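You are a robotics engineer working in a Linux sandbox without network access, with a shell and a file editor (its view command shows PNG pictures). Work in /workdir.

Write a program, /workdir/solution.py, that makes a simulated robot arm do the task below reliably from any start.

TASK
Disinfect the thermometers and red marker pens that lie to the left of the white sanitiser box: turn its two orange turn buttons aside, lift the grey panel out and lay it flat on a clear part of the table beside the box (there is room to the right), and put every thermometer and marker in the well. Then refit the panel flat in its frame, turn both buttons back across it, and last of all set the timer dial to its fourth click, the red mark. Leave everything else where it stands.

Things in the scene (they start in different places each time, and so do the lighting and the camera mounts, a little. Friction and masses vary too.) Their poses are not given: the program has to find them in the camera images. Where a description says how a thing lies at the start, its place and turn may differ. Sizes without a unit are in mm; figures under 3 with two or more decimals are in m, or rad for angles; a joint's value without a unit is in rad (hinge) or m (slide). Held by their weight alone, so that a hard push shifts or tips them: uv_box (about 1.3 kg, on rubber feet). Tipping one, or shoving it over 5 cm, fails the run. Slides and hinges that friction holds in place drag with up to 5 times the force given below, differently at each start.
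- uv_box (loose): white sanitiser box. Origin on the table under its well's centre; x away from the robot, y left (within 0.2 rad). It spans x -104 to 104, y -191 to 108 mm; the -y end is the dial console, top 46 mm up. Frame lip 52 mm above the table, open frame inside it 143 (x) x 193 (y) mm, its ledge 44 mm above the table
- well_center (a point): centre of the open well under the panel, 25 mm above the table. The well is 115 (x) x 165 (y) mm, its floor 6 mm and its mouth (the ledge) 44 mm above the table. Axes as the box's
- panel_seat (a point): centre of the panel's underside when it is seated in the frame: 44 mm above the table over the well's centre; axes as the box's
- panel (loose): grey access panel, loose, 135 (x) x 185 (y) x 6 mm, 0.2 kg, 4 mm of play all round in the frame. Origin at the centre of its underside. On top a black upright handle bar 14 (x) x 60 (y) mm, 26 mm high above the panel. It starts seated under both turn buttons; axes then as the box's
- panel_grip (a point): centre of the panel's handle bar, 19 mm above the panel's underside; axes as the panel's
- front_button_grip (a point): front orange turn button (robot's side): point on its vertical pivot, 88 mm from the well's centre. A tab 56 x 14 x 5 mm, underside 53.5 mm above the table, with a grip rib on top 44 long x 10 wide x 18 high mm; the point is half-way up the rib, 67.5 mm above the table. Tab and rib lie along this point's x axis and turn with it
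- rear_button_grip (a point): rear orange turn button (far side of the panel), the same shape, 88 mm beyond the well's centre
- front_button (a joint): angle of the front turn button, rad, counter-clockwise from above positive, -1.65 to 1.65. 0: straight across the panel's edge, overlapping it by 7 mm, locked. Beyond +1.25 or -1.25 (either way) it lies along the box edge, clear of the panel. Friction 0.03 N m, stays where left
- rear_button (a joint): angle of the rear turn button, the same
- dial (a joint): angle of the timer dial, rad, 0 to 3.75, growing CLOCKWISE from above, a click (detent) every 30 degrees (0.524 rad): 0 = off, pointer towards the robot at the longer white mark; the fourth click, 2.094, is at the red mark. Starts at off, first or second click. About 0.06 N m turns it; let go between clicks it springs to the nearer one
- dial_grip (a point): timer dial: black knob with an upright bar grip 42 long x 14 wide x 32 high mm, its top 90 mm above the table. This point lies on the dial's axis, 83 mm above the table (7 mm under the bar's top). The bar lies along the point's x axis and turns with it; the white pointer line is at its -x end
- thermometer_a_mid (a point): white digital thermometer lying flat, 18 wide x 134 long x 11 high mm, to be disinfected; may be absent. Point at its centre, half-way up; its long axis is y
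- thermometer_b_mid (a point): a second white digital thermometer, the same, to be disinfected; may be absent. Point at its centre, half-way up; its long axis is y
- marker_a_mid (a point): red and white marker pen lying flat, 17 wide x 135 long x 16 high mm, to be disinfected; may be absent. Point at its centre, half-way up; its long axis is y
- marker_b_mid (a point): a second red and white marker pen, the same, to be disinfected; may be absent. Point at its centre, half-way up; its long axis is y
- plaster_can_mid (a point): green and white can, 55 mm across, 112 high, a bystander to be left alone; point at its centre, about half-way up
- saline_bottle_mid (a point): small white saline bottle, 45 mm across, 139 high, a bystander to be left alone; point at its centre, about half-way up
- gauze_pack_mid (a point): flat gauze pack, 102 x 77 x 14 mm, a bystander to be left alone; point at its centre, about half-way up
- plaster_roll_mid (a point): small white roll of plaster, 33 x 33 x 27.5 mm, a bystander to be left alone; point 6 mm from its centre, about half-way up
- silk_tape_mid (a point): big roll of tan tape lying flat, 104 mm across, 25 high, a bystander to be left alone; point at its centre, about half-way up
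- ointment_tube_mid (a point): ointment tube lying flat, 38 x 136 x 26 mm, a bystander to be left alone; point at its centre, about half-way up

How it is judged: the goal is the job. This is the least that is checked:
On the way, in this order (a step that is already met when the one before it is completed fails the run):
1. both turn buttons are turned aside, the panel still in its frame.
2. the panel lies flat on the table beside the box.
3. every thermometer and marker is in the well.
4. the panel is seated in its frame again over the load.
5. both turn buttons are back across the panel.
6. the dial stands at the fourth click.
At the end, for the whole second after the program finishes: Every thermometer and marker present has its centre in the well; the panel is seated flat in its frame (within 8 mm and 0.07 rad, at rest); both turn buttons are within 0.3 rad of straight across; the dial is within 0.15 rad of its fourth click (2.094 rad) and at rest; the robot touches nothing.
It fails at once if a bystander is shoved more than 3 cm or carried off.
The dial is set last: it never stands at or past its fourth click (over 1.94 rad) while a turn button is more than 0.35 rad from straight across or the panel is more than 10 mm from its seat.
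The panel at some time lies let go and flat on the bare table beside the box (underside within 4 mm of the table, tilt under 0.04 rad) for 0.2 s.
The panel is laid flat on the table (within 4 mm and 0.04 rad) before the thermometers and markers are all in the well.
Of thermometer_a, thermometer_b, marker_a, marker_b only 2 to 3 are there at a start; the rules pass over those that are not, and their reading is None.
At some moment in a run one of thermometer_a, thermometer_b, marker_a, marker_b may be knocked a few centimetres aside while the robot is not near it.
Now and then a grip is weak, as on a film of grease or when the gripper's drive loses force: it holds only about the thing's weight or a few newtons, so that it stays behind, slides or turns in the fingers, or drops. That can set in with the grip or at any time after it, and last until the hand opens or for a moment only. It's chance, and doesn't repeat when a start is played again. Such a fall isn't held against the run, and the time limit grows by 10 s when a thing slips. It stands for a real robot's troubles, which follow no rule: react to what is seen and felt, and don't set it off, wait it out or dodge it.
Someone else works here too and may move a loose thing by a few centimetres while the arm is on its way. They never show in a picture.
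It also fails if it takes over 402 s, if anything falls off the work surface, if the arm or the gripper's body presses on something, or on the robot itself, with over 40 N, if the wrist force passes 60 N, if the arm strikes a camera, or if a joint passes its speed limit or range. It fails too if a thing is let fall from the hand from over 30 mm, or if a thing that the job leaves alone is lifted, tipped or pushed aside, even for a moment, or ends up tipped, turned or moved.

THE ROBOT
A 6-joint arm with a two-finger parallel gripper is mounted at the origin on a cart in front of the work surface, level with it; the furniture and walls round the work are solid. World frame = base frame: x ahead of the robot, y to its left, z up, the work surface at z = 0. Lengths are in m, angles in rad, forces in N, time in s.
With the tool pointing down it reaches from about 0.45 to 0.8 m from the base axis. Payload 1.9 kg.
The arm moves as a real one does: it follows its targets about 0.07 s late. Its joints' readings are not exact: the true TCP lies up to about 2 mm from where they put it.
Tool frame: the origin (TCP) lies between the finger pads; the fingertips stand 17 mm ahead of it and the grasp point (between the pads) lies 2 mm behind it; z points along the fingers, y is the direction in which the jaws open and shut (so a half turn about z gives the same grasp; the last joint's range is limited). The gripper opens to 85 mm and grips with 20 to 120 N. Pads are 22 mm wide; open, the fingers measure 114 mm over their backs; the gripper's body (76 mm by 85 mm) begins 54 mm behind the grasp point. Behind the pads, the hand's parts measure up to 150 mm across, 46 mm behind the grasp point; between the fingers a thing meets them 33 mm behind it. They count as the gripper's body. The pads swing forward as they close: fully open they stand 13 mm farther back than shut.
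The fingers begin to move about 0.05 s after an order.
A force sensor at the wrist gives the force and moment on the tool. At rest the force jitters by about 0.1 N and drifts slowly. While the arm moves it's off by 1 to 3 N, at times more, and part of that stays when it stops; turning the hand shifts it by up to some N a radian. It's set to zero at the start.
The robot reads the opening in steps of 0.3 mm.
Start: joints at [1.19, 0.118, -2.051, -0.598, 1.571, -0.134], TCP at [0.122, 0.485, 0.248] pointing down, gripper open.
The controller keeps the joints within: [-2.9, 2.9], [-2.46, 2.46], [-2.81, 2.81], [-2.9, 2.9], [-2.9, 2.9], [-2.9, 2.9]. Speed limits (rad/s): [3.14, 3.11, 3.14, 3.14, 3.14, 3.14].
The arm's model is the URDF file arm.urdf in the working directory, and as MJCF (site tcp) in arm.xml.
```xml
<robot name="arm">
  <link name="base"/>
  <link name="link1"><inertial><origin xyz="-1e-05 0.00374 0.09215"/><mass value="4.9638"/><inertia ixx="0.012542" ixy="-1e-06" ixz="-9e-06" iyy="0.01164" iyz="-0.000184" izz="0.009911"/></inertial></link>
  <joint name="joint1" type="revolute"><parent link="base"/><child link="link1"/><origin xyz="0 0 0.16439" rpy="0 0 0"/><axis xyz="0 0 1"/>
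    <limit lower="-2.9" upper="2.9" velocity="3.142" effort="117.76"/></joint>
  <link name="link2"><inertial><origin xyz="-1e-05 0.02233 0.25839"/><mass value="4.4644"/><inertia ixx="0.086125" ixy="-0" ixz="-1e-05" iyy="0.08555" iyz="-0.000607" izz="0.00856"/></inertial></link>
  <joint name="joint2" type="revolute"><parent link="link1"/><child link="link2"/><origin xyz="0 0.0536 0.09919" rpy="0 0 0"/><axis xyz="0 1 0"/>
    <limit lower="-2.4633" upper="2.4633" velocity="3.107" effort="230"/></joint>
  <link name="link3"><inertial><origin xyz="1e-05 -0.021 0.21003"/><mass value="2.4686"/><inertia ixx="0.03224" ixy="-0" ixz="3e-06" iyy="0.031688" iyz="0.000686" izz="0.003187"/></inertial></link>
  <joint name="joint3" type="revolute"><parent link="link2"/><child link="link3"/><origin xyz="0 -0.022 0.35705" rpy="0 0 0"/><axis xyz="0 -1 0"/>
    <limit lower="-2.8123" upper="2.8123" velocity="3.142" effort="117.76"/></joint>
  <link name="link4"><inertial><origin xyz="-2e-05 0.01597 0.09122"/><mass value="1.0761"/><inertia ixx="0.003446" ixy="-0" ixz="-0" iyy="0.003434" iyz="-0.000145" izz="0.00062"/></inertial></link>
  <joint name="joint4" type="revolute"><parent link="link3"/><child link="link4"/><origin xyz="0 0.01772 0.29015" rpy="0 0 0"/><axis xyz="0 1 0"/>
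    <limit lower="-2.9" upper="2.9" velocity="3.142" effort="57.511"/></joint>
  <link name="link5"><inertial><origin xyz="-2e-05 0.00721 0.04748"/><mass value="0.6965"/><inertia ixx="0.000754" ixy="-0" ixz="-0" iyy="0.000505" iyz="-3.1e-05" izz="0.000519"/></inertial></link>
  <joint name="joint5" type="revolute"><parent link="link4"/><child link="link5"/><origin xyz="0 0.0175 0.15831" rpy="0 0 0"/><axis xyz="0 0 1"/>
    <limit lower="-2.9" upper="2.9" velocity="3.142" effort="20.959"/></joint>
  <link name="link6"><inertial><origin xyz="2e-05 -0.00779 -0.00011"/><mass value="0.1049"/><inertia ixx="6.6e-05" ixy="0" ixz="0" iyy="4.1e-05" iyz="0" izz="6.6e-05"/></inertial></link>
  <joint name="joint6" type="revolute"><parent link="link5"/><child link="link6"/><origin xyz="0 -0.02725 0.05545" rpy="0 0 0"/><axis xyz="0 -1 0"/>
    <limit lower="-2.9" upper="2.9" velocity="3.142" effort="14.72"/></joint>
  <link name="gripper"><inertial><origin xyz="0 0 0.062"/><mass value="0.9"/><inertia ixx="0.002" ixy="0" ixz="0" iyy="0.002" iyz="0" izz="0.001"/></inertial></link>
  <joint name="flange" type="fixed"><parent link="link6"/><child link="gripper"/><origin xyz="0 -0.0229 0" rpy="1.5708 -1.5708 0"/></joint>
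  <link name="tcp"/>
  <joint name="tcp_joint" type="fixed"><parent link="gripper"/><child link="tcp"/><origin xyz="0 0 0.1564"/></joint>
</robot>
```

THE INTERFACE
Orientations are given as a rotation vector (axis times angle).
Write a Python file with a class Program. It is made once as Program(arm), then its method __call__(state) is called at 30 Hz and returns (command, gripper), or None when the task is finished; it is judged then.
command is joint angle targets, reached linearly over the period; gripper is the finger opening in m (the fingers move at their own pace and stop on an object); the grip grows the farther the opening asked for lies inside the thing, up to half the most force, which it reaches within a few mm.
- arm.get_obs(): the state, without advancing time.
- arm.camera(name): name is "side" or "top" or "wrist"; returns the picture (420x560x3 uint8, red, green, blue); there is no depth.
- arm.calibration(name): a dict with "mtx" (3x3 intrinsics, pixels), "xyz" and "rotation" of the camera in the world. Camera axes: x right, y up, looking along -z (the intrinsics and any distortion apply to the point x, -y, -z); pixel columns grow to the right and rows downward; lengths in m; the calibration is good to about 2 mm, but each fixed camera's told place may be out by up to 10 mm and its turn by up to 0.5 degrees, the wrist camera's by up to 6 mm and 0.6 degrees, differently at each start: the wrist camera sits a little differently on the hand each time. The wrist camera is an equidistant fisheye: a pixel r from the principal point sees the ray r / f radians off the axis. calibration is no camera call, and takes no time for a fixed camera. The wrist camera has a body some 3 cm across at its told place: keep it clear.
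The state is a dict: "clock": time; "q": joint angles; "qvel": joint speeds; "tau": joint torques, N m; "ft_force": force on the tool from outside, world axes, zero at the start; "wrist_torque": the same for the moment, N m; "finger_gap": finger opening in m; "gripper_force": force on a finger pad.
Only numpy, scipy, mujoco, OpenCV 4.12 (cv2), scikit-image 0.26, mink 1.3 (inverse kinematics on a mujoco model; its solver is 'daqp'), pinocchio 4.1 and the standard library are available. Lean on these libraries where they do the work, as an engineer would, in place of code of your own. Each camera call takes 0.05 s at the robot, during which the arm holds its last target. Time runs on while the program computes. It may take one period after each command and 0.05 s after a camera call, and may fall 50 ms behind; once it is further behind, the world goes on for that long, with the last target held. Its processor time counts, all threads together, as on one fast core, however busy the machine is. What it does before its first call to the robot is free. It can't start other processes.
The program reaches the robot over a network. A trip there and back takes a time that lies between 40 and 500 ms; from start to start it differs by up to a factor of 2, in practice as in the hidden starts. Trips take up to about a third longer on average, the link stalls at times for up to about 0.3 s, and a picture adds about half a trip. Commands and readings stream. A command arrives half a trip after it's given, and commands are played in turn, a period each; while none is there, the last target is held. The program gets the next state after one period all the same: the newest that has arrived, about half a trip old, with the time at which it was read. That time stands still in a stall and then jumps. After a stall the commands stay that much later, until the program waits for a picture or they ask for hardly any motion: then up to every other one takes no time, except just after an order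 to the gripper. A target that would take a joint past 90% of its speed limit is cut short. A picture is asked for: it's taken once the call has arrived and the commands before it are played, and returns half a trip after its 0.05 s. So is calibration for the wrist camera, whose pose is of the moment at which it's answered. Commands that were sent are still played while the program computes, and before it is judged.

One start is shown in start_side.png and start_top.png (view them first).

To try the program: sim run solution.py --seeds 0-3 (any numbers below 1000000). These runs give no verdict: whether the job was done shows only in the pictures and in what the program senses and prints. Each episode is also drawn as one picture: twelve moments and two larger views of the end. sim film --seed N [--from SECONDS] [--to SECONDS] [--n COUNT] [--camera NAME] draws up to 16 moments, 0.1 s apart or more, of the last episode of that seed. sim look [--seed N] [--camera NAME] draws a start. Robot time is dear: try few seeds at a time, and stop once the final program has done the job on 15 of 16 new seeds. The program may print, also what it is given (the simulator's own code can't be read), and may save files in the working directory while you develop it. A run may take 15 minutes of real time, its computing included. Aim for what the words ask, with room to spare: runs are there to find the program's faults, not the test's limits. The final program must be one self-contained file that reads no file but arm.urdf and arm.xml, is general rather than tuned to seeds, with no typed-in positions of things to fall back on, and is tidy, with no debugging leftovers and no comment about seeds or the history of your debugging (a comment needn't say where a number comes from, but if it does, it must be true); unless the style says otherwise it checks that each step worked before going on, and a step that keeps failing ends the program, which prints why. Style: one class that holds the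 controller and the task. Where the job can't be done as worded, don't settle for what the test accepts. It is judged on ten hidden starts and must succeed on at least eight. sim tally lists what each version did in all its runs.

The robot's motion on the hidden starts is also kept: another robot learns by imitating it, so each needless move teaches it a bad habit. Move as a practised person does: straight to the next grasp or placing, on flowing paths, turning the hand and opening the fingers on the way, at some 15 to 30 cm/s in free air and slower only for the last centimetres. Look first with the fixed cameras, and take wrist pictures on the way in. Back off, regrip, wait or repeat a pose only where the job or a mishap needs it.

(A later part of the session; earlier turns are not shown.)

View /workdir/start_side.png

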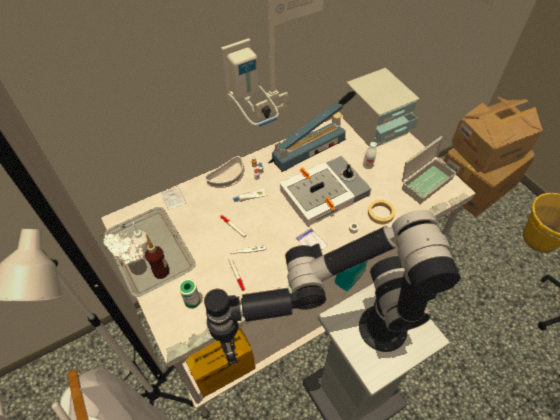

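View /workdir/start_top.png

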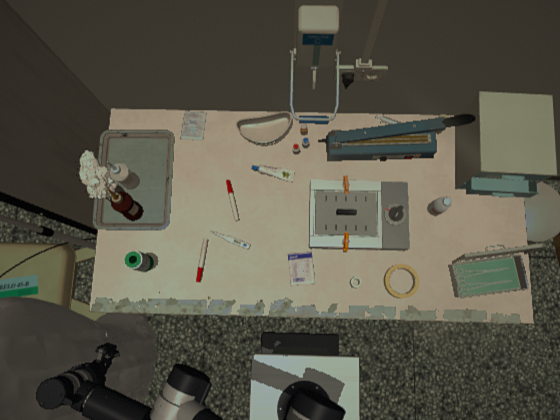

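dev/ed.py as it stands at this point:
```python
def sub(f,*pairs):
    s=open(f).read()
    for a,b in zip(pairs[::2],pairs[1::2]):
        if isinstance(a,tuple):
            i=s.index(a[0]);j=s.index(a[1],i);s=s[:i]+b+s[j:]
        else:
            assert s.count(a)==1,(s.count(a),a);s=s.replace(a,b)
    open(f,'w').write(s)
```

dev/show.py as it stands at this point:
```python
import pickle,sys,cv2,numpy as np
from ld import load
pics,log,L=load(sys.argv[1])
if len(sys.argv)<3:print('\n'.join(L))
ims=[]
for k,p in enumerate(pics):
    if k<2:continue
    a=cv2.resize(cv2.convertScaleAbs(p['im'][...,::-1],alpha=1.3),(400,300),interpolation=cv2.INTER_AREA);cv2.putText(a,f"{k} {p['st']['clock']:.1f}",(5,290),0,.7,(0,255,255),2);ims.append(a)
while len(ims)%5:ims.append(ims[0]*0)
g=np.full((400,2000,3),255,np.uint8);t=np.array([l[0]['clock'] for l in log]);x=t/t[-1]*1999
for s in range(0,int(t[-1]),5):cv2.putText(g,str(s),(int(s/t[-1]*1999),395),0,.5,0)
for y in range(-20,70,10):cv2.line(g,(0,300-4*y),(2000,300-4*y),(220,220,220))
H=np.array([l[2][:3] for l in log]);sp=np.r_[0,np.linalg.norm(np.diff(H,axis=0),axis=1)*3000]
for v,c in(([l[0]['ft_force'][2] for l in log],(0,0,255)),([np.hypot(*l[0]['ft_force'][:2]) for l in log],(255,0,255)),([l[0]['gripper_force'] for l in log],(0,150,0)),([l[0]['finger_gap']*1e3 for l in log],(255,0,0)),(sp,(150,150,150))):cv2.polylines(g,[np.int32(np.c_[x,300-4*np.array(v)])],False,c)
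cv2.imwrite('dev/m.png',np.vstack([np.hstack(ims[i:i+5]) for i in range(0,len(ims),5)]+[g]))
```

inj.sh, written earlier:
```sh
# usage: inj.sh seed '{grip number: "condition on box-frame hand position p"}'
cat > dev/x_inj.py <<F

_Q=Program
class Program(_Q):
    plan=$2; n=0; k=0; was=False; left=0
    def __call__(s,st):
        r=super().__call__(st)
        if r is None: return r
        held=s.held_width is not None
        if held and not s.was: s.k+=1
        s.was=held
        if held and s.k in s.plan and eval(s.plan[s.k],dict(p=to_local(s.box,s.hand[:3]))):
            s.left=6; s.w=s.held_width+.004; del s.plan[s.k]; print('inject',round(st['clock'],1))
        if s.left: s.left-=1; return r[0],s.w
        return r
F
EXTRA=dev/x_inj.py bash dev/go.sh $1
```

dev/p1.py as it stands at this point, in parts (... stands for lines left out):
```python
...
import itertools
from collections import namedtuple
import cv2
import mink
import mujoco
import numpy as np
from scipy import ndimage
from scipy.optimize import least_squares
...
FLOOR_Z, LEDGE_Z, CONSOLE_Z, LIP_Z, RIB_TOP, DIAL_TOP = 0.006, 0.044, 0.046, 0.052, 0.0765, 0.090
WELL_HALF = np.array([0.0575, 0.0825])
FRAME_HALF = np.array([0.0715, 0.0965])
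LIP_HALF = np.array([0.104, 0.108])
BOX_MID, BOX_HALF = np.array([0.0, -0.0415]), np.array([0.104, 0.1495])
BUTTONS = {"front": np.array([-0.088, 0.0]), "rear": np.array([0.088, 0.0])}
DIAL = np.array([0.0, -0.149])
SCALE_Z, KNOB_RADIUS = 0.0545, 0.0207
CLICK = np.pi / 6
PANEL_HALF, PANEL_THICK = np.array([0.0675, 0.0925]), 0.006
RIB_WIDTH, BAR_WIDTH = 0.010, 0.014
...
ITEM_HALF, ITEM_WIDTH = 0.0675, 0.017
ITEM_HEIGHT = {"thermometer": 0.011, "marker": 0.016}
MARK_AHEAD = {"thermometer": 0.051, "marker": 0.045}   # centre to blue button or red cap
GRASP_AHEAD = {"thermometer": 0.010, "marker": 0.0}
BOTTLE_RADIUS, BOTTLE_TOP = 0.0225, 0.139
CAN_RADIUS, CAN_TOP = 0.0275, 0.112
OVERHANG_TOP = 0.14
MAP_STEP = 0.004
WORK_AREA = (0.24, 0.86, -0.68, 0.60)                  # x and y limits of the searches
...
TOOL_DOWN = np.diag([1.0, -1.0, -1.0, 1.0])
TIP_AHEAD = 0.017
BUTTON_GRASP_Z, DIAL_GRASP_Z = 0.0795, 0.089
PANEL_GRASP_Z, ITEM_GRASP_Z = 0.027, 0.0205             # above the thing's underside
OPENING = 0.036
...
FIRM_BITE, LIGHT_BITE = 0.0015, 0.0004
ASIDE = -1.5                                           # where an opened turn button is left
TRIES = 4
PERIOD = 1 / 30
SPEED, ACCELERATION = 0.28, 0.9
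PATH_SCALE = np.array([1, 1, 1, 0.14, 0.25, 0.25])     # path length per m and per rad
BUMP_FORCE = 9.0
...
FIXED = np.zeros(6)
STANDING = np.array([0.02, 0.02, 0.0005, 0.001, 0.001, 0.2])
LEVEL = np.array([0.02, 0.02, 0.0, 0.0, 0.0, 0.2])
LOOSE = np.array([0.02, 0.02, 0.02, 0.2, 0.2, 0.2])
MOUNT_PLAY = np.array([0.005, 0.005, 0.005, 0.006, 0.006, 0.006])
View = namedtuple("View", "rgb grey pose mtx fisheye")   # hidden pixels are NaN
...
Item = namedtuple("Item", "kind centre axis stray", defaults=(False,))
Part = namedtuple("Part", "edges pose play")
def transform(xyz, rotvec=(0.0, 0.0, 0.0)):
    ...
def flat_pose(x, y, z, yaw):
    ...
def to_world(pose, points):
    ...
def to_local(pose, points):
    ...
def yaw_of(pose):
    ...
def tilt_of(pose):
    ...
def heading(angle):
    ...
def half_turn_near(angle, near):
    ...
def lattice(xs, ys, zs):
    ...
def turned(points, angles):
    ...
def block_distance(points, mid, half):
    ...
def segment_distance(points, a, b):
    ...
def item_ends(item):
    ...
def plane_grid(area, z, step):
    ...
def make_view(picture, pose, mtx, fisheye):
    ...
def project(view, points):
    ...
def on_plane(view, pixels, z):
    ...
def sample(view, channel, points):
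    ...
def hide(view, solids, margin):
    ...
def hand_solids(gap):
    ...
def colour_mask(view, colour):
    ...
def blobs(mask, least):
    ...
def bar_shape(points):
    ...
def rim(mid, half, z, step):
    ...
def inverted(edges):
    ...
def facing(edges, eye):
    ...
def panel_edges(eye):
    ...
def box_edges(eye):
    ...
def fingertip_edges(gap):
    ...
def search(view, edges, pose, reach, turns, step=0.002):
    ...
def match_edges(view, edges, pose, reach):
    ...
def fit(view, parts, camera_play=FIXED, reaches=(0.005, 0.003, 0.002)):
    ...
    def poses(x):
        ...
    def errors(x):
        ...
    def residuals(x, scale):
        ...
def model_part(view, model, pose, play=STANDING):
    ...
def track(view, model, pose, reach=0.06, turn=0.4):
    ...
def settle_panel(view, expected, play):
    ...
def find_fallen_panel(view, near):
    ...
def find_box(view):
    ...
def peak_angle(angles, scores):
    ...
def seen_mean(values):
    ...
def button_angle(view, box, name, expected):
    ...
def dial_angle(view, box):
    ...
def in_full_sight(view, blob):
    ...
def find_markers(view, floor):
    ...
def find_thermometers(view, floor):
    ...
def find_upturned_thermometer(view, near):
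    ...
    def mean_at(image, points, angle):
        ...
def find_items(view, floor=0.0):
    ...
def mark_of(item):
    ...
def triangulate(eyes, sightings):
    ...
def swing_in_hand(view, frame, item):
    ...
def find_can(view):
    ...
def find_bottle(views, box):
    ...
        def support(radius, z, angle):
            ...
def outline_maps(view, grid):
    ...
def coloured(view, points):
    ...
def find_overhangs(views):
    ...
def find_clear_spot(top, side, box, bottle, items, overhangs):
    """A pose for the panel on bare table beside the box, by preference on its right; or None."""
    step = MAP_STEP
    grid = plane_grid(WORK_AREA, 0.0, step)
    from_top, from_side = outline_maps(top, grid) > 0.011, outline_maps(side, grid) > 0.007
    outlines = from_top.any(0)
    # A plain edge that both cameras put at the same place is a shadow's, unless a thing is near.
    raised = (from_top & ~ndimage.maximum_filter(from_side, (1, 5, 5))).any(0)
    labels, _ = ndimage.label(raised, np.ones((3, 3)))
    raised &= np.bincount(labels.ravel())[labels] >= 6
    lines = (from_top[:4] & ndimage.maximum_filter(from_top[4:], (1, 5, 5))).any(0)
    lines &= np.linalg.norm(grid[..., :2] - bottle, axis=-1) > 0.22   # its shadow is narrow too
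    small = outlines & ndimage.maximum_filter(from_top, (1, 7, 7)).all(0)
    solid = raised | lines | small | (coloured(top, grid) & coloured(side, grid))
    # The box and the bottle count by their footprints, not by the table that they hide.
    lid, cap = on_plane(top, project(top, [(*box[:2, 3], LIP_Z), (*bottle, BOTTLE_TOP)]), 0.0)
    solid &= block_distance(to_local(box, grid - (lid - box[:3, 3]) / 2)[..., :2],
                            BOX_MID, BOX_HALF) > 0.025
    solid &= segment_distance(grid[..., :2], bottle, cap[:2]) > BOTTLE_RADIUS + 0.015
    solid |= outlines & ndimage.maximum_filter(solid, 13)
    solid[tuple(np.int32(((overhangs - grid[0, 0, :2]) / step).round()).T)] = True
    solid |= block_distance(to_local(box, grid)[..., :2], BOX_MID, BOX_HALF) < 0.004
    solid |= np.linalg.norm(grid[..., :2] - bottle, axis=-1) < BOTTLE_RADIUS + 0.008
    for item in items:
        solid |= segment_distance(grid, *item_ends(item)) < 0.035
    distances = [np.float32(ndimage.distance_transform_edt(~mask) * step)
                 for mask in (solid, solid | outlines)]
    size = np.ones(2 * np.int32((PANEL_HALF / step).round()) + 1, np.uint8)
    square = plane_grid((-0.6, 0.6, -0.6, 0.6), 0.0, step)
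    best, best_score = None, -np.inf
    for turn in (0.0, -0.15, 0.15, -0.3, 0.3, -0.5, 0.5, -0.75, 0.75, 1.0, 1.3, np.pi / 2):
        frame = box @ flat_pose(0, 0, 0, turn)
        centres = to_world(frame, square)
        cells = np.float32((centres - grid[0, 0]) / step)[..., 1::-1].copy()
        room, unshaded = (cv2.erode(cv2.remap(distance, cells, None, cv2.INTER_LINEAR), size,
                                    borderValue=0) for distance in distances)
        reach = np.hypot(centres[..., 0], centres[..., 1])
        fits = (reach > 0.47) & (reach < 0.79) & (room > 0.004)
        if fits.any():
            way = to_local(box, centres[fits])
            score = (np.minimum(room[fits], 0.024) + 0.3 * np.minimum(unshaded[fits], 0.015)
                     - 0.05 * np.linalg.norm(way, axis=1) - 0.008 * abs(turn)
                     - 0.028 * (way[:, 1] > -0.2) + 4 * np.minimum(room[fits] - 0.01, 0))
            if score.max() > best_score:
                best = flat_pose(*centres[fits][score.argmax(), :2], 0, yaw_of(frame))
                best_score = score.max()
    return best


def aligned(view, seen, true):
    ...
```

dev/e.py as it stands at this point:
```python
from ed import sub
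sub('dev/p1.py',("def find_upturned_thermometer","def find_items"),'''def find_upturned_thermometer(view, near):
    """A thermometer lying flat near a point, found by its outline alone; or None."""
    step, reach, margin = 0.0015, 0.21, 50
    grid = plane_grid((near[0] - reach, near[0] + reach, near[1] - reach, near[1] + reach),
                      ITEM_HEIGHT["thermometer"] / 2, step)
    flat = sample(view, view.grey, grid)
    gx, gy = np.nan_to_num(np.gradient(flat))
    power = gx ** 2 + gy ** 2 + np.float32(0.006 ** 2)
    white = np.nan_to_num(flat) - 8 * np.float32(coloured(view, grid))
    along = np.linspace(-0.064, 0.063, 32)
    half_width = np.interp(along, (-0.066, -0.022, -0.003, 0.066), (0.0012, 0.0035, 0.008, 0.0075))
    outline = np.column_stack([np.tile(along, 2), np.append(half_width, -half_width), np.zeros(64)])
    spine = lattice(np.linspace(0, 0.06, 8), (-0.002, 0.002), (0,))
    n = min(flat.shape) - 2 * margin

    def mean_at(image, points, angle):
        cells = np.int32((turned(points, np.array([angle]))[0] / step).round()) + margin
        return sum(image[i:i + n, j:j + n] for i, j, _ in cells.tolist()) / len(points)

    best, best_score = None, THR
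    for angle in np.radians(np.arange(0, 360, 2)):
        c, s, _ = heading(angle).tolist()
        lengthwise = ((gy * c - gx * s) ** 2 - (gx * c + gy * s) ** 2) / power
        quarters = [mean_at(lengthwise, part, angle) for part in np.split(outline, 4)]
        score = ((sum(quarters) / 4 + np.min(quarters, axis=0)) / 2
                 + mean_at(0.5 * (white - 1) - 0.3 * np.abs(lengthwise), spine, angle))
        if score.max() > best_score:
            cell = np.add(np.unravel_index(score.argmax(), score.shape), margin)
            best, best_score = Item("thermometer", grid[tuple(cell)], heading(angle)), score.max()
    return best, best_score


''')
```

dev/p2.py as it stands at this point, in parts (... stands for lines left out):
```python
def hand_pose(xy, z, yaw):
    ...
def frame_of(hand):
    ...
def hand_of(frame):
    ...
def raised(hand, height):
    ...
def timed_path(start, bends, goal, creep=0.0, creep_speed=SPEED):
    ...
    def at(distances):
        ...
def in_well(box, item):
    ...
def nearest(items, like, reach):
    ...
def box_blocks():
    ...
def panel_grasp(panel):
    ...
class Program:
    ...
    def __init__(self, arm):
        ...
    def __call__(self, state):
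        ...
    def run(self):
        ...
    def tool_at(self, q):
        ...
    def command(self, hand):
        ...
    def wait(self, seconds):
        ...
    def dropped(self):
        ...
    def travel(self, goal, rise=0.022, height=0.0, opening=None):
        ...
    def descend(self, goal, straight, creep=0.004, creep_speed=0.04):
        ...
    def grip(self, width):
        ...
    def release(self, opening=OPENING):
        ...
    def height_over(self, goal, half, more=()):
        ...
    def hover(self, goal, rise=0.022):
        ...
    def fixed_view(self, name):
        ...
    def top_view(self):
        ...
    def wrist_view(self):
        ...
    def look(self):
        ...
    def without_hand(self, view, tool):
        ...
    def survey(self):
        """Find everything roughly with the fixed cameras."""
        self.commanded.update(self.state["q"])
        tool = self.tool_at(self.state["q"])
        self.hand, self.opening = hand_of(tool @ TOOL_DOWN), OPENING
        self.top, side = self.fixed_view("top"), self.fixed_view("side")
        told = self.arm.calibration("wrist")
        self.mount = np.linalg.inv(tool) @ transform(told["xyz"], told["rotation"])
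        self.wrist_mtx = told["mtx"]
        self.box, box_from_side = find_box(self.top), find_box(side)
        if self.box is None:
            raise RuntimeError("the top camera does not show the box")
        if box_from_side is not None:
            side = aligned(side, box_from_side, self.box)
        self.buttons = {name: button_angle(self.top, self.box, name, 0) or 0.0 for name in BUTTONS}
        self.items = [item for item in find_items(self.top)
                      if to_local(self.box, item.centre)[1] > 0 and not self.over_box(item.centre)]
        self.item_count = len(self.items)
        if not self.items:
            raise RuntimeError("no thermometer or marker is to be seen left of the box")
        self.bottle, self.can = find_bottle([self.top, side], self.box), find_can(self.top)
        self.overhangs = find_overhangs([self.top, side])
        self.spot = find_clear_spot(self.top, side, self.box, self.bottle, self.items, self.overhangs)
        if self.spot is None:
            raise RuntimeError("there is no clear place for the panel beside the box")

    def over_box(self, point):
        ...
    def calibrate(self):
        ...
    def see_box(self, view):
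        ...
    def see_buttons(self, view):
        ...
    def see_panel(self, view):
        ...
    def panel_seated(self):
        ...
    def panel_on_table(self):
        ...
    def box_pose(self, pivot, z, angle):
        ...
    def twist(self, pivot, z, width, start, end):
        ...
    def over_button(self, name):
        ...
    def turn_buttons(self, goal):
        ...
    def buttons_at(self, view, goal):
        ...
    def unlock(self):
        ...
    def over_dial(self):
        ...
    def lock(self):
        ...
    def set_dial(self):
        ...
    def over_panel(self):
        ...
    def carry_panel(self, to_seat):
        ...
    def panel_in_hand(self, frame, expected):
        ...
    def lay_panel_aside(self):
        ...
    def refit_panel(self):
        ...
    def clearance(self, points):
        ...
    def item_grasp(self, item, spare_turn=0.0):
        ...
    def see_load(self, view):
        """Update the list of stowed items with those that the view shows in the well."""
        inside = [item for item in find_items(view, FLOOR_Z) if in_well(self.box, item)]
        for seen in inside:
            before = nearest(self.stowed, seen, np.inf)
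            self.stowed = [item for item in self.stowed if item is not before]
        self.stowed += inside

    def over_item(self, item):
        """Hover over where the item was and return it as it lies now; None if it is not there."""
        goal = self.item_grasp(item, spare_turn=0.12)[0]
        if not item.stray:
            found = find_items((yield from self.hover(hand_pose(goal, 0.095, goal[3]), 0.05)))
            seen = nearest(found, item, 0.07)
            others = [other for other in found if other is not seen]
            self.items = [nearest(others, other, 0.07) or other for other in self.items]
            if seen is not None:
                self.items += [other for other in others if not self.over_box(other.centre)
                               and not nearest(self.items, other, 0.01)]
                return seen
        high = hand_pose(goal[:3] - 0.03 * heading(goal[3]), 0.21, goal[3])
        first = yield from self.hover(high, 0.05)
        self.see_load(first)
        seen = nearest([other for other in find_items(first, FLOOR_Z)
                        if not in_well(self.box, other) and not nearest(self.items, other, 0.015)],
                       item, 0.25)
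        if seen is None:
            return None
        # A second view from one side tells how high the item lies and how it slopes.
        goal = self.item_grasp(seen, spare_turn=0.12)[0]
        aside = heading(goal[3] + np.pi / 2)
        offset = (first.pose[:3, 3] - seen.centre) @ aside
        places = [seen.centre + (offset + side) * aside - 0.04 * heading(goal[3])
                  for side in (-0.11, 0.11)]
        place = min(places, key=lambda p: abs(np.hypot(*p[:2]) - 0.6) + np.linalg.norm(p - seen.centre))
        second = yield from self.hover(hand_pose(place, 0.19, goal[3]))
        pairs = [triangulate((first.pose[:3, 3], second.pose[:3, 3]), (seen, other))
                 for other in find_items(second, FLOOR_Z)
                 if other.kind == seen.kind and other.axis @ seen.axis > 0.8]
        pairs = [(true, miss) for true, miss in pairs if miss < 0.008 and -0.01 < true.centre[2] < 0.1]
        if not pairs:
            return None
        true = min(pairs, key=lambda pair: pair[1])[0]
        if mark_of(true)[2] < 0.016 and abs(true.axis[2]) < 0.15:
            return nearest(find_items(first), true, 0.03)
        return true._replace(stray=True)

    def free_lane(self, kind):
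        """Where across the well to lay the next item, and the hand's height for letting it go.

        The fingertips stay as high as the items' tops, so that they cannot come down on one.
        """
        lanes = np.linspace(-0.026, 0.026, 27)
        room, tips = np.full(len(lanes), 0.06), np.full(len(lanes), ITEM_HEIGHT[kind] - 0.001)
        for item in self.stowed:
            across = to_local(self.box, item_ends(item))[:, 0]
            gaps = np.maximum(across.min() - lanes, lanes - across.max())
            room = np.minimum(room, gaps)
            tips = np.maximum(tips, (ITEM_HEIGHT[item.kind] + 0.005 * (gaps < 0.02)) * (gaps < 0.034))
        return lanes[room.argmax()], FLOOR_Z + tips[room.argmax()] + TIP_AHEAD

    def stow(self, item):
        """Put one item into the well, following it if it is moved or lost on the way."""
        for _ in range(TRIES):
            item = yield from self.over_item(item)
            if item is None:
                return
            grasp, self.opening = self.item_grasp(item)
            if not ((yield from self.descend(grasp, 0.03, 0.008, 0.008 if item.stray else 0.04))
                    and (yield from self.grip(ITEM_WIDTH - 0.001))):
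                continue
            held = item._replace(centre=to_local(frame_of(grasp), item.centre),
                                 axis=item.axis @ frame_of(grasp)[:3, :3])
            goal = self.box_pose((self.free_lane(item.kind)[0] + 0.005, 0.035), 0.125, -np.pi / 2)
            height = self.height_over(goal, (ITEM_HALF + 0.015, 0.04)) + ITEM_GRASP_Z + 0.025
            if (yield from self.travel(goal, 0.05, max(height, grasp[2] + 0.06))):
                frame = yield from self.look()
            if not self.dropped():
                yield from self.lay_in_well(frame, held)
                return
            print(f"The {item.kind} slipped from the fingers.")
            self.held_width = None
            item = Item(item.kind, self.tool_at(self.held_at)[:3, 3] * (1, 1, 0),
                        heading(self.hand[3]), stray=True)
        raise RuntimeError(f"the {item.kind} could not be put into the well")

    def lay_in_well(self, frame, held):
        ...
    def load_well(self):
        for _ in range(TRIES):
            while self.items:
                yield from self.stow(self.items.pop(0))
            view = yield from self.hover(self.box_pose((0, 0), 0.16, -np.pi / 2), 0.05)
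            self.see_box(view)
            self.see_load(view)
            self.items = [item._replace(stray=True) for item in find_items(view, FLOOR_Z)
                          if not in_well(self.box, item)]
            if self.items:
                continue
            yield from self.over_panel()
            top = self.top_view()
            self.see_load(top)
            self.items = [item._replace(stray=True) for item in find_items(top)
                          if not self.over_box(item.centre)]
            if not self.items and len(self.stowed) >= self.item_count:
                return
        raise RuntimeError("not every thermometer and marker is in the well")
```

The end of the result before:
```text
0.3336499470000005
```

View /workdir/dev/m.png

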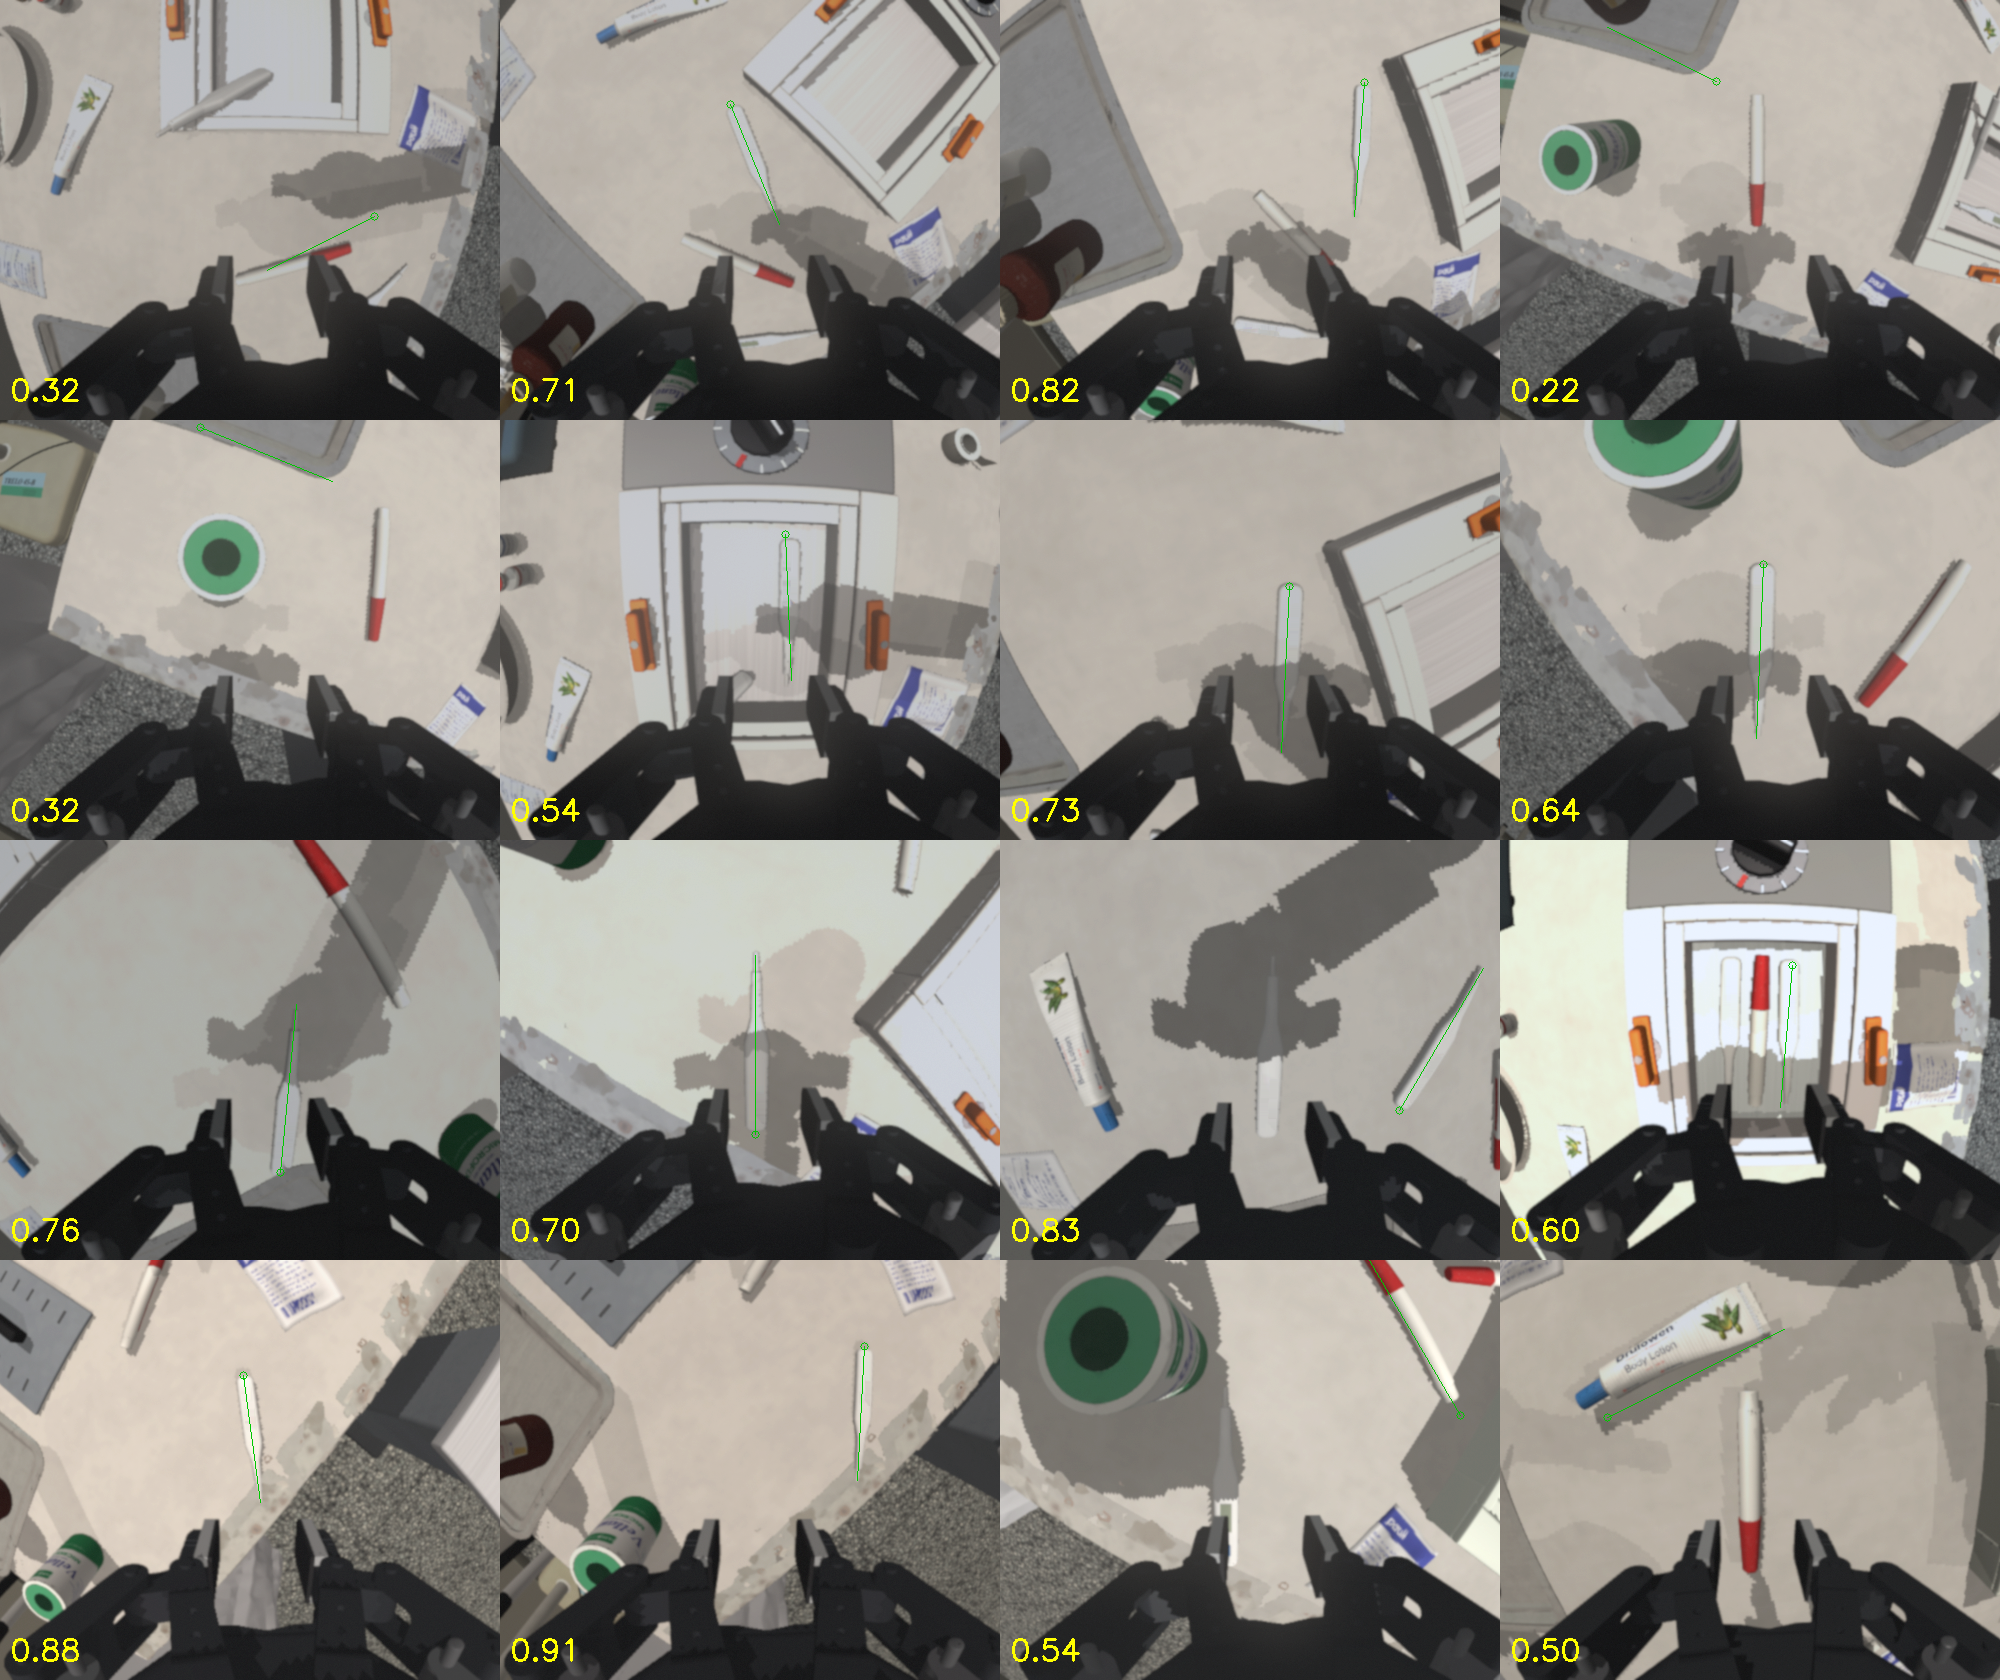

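```bash
cd /workdir; cat > dev/e.py <<'E'
from ed import sub
sub('dev/p1.py',"None, THR","None, -np.inf",'"""A thermometer lying flat near a point, found by its outline alone; or None."""','"""The best match near a point to the bare outline of a thermometer, and its score."""')
sub('dev/p2.py',("    def over_item","    def free_lane"),'''    def over_item(self, item):
        """Hover over where the item was and return it as it lies now; None if it is not there."""
        goal = self.item_grasp(item, spare_turn=0.12)[0]
        ahead = heading(goal[3])
        if not item.stray:
            back = 0.03 if item.axis @ ahead < 0 else 0.0   # or a finger may hide the coloured end
            view = yield from self.hover(hand_pose(goal[:3] - back * ahead, 0.095, goal[3]), 0.05)
            found = [other for other in find_items(view) if not self.over_box(other.centre)]
            seen = nearest(found, item, 0.07)
            if seen is not None:
                others = [other for other in found if other is not seen]
                self.items = [nearest(others, other, 0.05) or other for other in self.items]
                return seen
        view = yield from self.hover(hand_pose(goal[:3] - 0.055 * ahead, 0.21, goal[3]), 0.05)
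        load = len(self.stowed)
        self.see_load(view)
        seen = nearest([other for other in find_items(view, FLOOR_Z)
                        if not in_well(self.box, other) and not nearest(self.items, other, 0.015)],
                       item, 0.25)
        if seen is None:
            if item.kind == "thermometer" and len(self.stowed) == load:
                return self.see_upturned(view, item.centre)
            return None
        flat = nearest(find_items(view), seen, 0.03)
        return (yield from self.range_item(seen, flat)) if item.stray else flat

    def see_upturned(self, view, near):
        """A thermometer on the table with its face hidden, or None; one in the well is counted."""
        solids = [to_world(self.box, mid + half * lattice((-1, 0, 1), (-1, 0, 1), (0, 1)))
                  for mid, half in box_blocks()[1:]]
        solids += [(item_ends(item)[:, None] + lattice((-0.01, 0.01), (-0.01, 0.01), (0,)))
                   .reshape(-1, 3) for item in find_items(view) + self.items + self.stowed]
        item, score = find_upturned_thermometer(hide(view, solids, 3), near)
        if in_well(self.box, item):
            if score > 0.4:
                self.stowed.append(item)
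            return None
        return item if score > 0.57 else None

    def range_item(self, seen, flat):
        """Look at a fallen item from one side too, to tell how high it lies and how it slopes."""
        eye = self.view.pose[:3, 3]
        yaw = self.item_grasp(seen, spare_turn=0.12)[0][3]
        aside = heading(yaw + np.pi / 2)
        places = [seen.centre + ((eye - seen.centre) @ aside + side) * aside - 0.04 * heading(yaw)
                  for side in (-0.11, 0.11)]
        place = min(places, key=lambda p: abs(np.hypot(*p[:2]) - 0.6) + np.linalg.norm(p - seen.centre))
        view = yield from self.hover(hand_pose(place, 0.19, yaw))
        for other in find_items(view, FLOOR_Z):
            if other.kind == seen.kind and other.axis @ seen.axis > 0.8:
                true, miss = triangulate((eye, view.pose[:3, 3]), (seen, other))
                if miss < 0.008 and -0.01 < true.centre[2] < 0.1:
                    if mark_of(true)[2] < 0.016 and abs(true.axis[2]) < 0.15:
                        return flat
                    return true._replace(stray=True)
        return None

''',"""            item = Item(item.kind, self.tool_at(self.held_at)[:3, 3] * (1, 1, 0),
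                        heading(self.hand[3]), stray=True)""","""            lost_at = self.tool_at(self.held_at)
            if np.linalg.norm(lost_at[:3, 3] - grasp[:3]) > 0.03:
                landing = (lost_at[:3, 3] + self.hand[:3]) / 2 * (1, 1, 0)
                item = Item(item.kind, landing, heading(self.hand[3]), stray=True)""",
"""            if not self.items and len(self.stowed) >= self.item_count:
                return
""","""            if not self.items:
                if len(self.stowed) < self.item_count:
                    raise RuntimeError("a thermometer or marker has gone missing")
                return
""")
E
PYTHONPATH=dev python3 dev/e.py; bash dev/inj.sh 19 '{1:"p[1]<-.09",3:"p[1]<.13"}'; python3 dev/show.py 19 | grep -v "^      fit \['n2[2-6]" | sed -n '/pic4 /,$p' | cut -c1-170 | head -70
```

View /workdir/dev/m.png

```text
seed 19: ran (83.79 s, 1.55 s of it while the program computed)
  peaks (forces smoothed over 0.04 s; joint_speed as a share of its limit): {'wrist_N': 13.31, 'joint_speed': 0.52}; upsets: ['marker_b knocked at 13.1 s']
  printed:
    inject 15.9
    The panel slipped from the fingers.
    inject 34.0
    The marker slipped from the fingers.
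    Done: 2 items in the well, panel locked, dial at 2.10 rad.
seed 19 drawn, picture: /workdir/pics/film_30_19.png
13.5 pic4 wrist hand [ 0.5158 -0.062   0.139  -1.755 ] qerr 0.0024
      fit ['n177 [ 0.5157 -0.0621  0.0442 -0.1841  0.0001] 0.90']
      fit ['n177 [ 0.5157 -0.0621  0.0444 -0.1843  0.    ] 0.90']
      fit ['n177 [ 0.5157 -0.0621  0.0446 -0.1839  0.011 ] 0.90']
      button_angle ('front', -1.485)
      button_angle ('rear', -1.503)
19.1 pic5 wrist hand [ 0.5332 -0.1248  0.24   -1.7496] qerr 0.0016
      fit ['n176 [ 0.534  -0.1897  0.0807 -0.1913  0.2514] 0.91']
      fit ['n177 [ 0.5338 -0.1896  0.081  -0.1915  0.2521] 0.86']
      fit ['n176 [ 0.534  -0.1897  0.0807 -0.1914  0.2512] 0.91']
      fit ['n177 [ 0.5338 -0.1896  0.081  -0.1918  0.2529] 0.86']
      fit ['n177 [ 0.534  -0.1896  0.0807 -0.1913  0.252 ] 0.92']
      fit ['n177 [ 0.534  -0.1897  0.0809 -0.1912  0.2534] 0.89']
20.8 pic6 wrist hand [ 0.5516 -0.1738  0.1727 -1.7621] qerr 0.0016
      fit ['n177 [ 0.5348 -0.1877  0.0441 -0.1999  0.0001] 0.19']
      fit ['n177 [ 0.5362 -0.1802  0.0442 -0.2014  0.0002] 0.32']
      fit ['n177 [ 0.5366 -0.1829  0.0522 -0.1957  0.    ] 0.34']
      fit ['n177 [ 0.5362 -0.1887  0.0715 -0.1881  0.1635] 0.47']
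      fit ['n177 [ 0.5344 -0.1898  0.0806 -0.1897  0.2511] 0.84']
24.7 pic7 wrist hand [ 0.5598 -0.3784  0.051  -1.7394] qerr 0.0024
      fit ['n157 [ 0.5584 -0.3791  0.0171 -0.1723  0.0015] 0.87']
      fit ['n177 [ 0.5583 -0.379   0.0173 -0.172   0.0048] 0.86']
26.0 pic8 wrist hand [ 0.56   -0.3789  0.032  -1.7382] qerr 0.0007
      fit ['n177 [ 0.5602 -0.3787 -0.0002 -0.1677  0.0001] 0.85']
      fit ['n157 [ 0.5602 -0.3787 -0.0004 -0.1681  0.    ] 0.78']
      fit ['n177 [ 0.5603 -0.3787 -0.0004 -0.1687  0.0031] 0.88']
29.8 pic9 wrist hand [ 0.6727  0.2007  0.095  -0.7466] qerr 0.0019
      find_items []
31.1 pic10 wrist hand [ 0.6543  0.2177  0.21   -0.7466] qerr 0.0009
      find_items ['m [0.6702 0.1661 0.014 ] [-0.6992  0.715 ]']
      find_items ['m [0.6702 0.1661 0.014 ] [-0.6992  0.715 ]']
      find_items ['m [0.6688 0.1666 0.008 ] [-0.6992  0.715 ]']
36.4 pic11 wrist hand [ 0.5475  0.0543  0.21   -1.7538] qerr 0.0023
      find_items []
      find_items []
38.9 pic12 wrist hand [0.3643 0.3571 0.095  0.0663] qerr 0.0020
      find_items ['m [0.3929 0.3613 0.008 ] [-0.9982 -0.0593]']
43.3 pic13 wrist hand [ 0.502  -0.0244  0.125  -1.7542] qerr 0.0014
      find_items []
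45.9 pic14 wrist hand [ 0.5158 -0.0626  0.16   -1.7548] qerr 0.0010
      find_items []
      find_items []
48.1 pic15 wrist hand [ 0.5602 -0.3787  0.095  -1.7389] qerr 0.0018
      fit ['n177 [ 0.56   -0.3785 -0.0003 -0.1685  0.0001] 0.89']
      fit ['n177 [ 0.56   -0.3784 -0.0006 -0.1686  0.    ] 0.89']
      fit ['n177 [ 0.56   -0.3785 -0.0006 -0.1684  0.0066] 0.90']
48.5 pic16 top hand [ 0.5602 -0.3787  0.095  -1.7389] qerr 0.0004
      find_items ['m [0.463  0.1099 0.014 ] [0.8052 0.593 ]', 'm [ 0.4895 -0.0608  0.014 ] [0.1371 0.9906]']
      find_items ['m [0.464  0.1103 0.008 ] [0.8052 0.593 ]', 'm [ 0.4905 -0.0611  0.008 ] [0.1371 0.9906]']
51.6 pic17 wrist hand [ 0.5083  0.1429  0.21   -2.5068] qerr 0.0028
      find_items ['m [ 0.486  -0.0604  0.014 ] [0.1633 0.9866]', 'm [0.4617 0.1109 0.014 ] [0.8161 0.5779]']
      find_items ['m [ 0.486  -0.0604  0.014 ] [0.1633 0.9866]', 'm [0.4617 0.1109 0.014 ] [0.8161 0.5779]']
      find_items ['m [ 0.4886 -0.0626  0.008 ] [0.1237 0.9923]', 'm [0.4626 0.1118 0.008 ] [0.8161 0.5779]']
53.0 pic18 wrist hand [ 0.5638  0.036   0.19   -2.5254] qerr 0.0009
      find_items ['m [ 0.4877 -0.0592  0.014 ] [0.1546 0.988 ]', 'm [0.464  0.1091 0.014 ] [0.8168 0.577 ]']
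57.2 pic19 wrist hand [ 0.5525 -0.0338  0.125  -1.7549] qerr 0.0034
      find_items ['m [ 0.489  -0.0594  0.014 ] [0.131  0.9914]']
59.8 pic20 wrist hand [ 0.5155 -0.0627  0.16   -1.7553] qerr 0.0024
      find_items []
      find_items []
62.0 pic21 wrist hand [ 0.56   -0.3784  0.095  -1.7394] qerr 0.0020
      fit ['n157 [ 0.5609 -0.3791  0.0002 -0.1686  0.0002] 0.91']
      fit ['n177 [ 0.5608 -0.3791  0.0004 -0.1675  0.    ] 0.89']
      fit ['n177 [ 0.5609 -0.3791  0.0004 -0.1688  0.0087] 0.91']
62.3 pic22 top hand [ 0.56   -0.3784  0.095  -1.7394] qerr 0.0017
      find_items ['m [ 0.5406 -0.0702  0.014 ] [0.1695 0.9855]', 'm [ 0.4895 -0.0608  0.014 ] [0.1371 0.9906]']
      find_items ['m [ 0.5431 -0.0707  0.008 ] [0.1399 0.9902]', 'm [ 0.4905 -0.0611  0.008 ] [0.1371 0.9906]']
66.4 pic23 wrist hand [ 0.5157 -0.0627  0.095  -1.755 ] qerr 0.0029
      fit ['n157 [ 0.5163 -0.0643  0.0673 -0.1871  0.0017] 0.82']
      fit ['n157 [ 0.5163 -0.0643  0.0673 -0.1871  0.002 ] 0.82']
```

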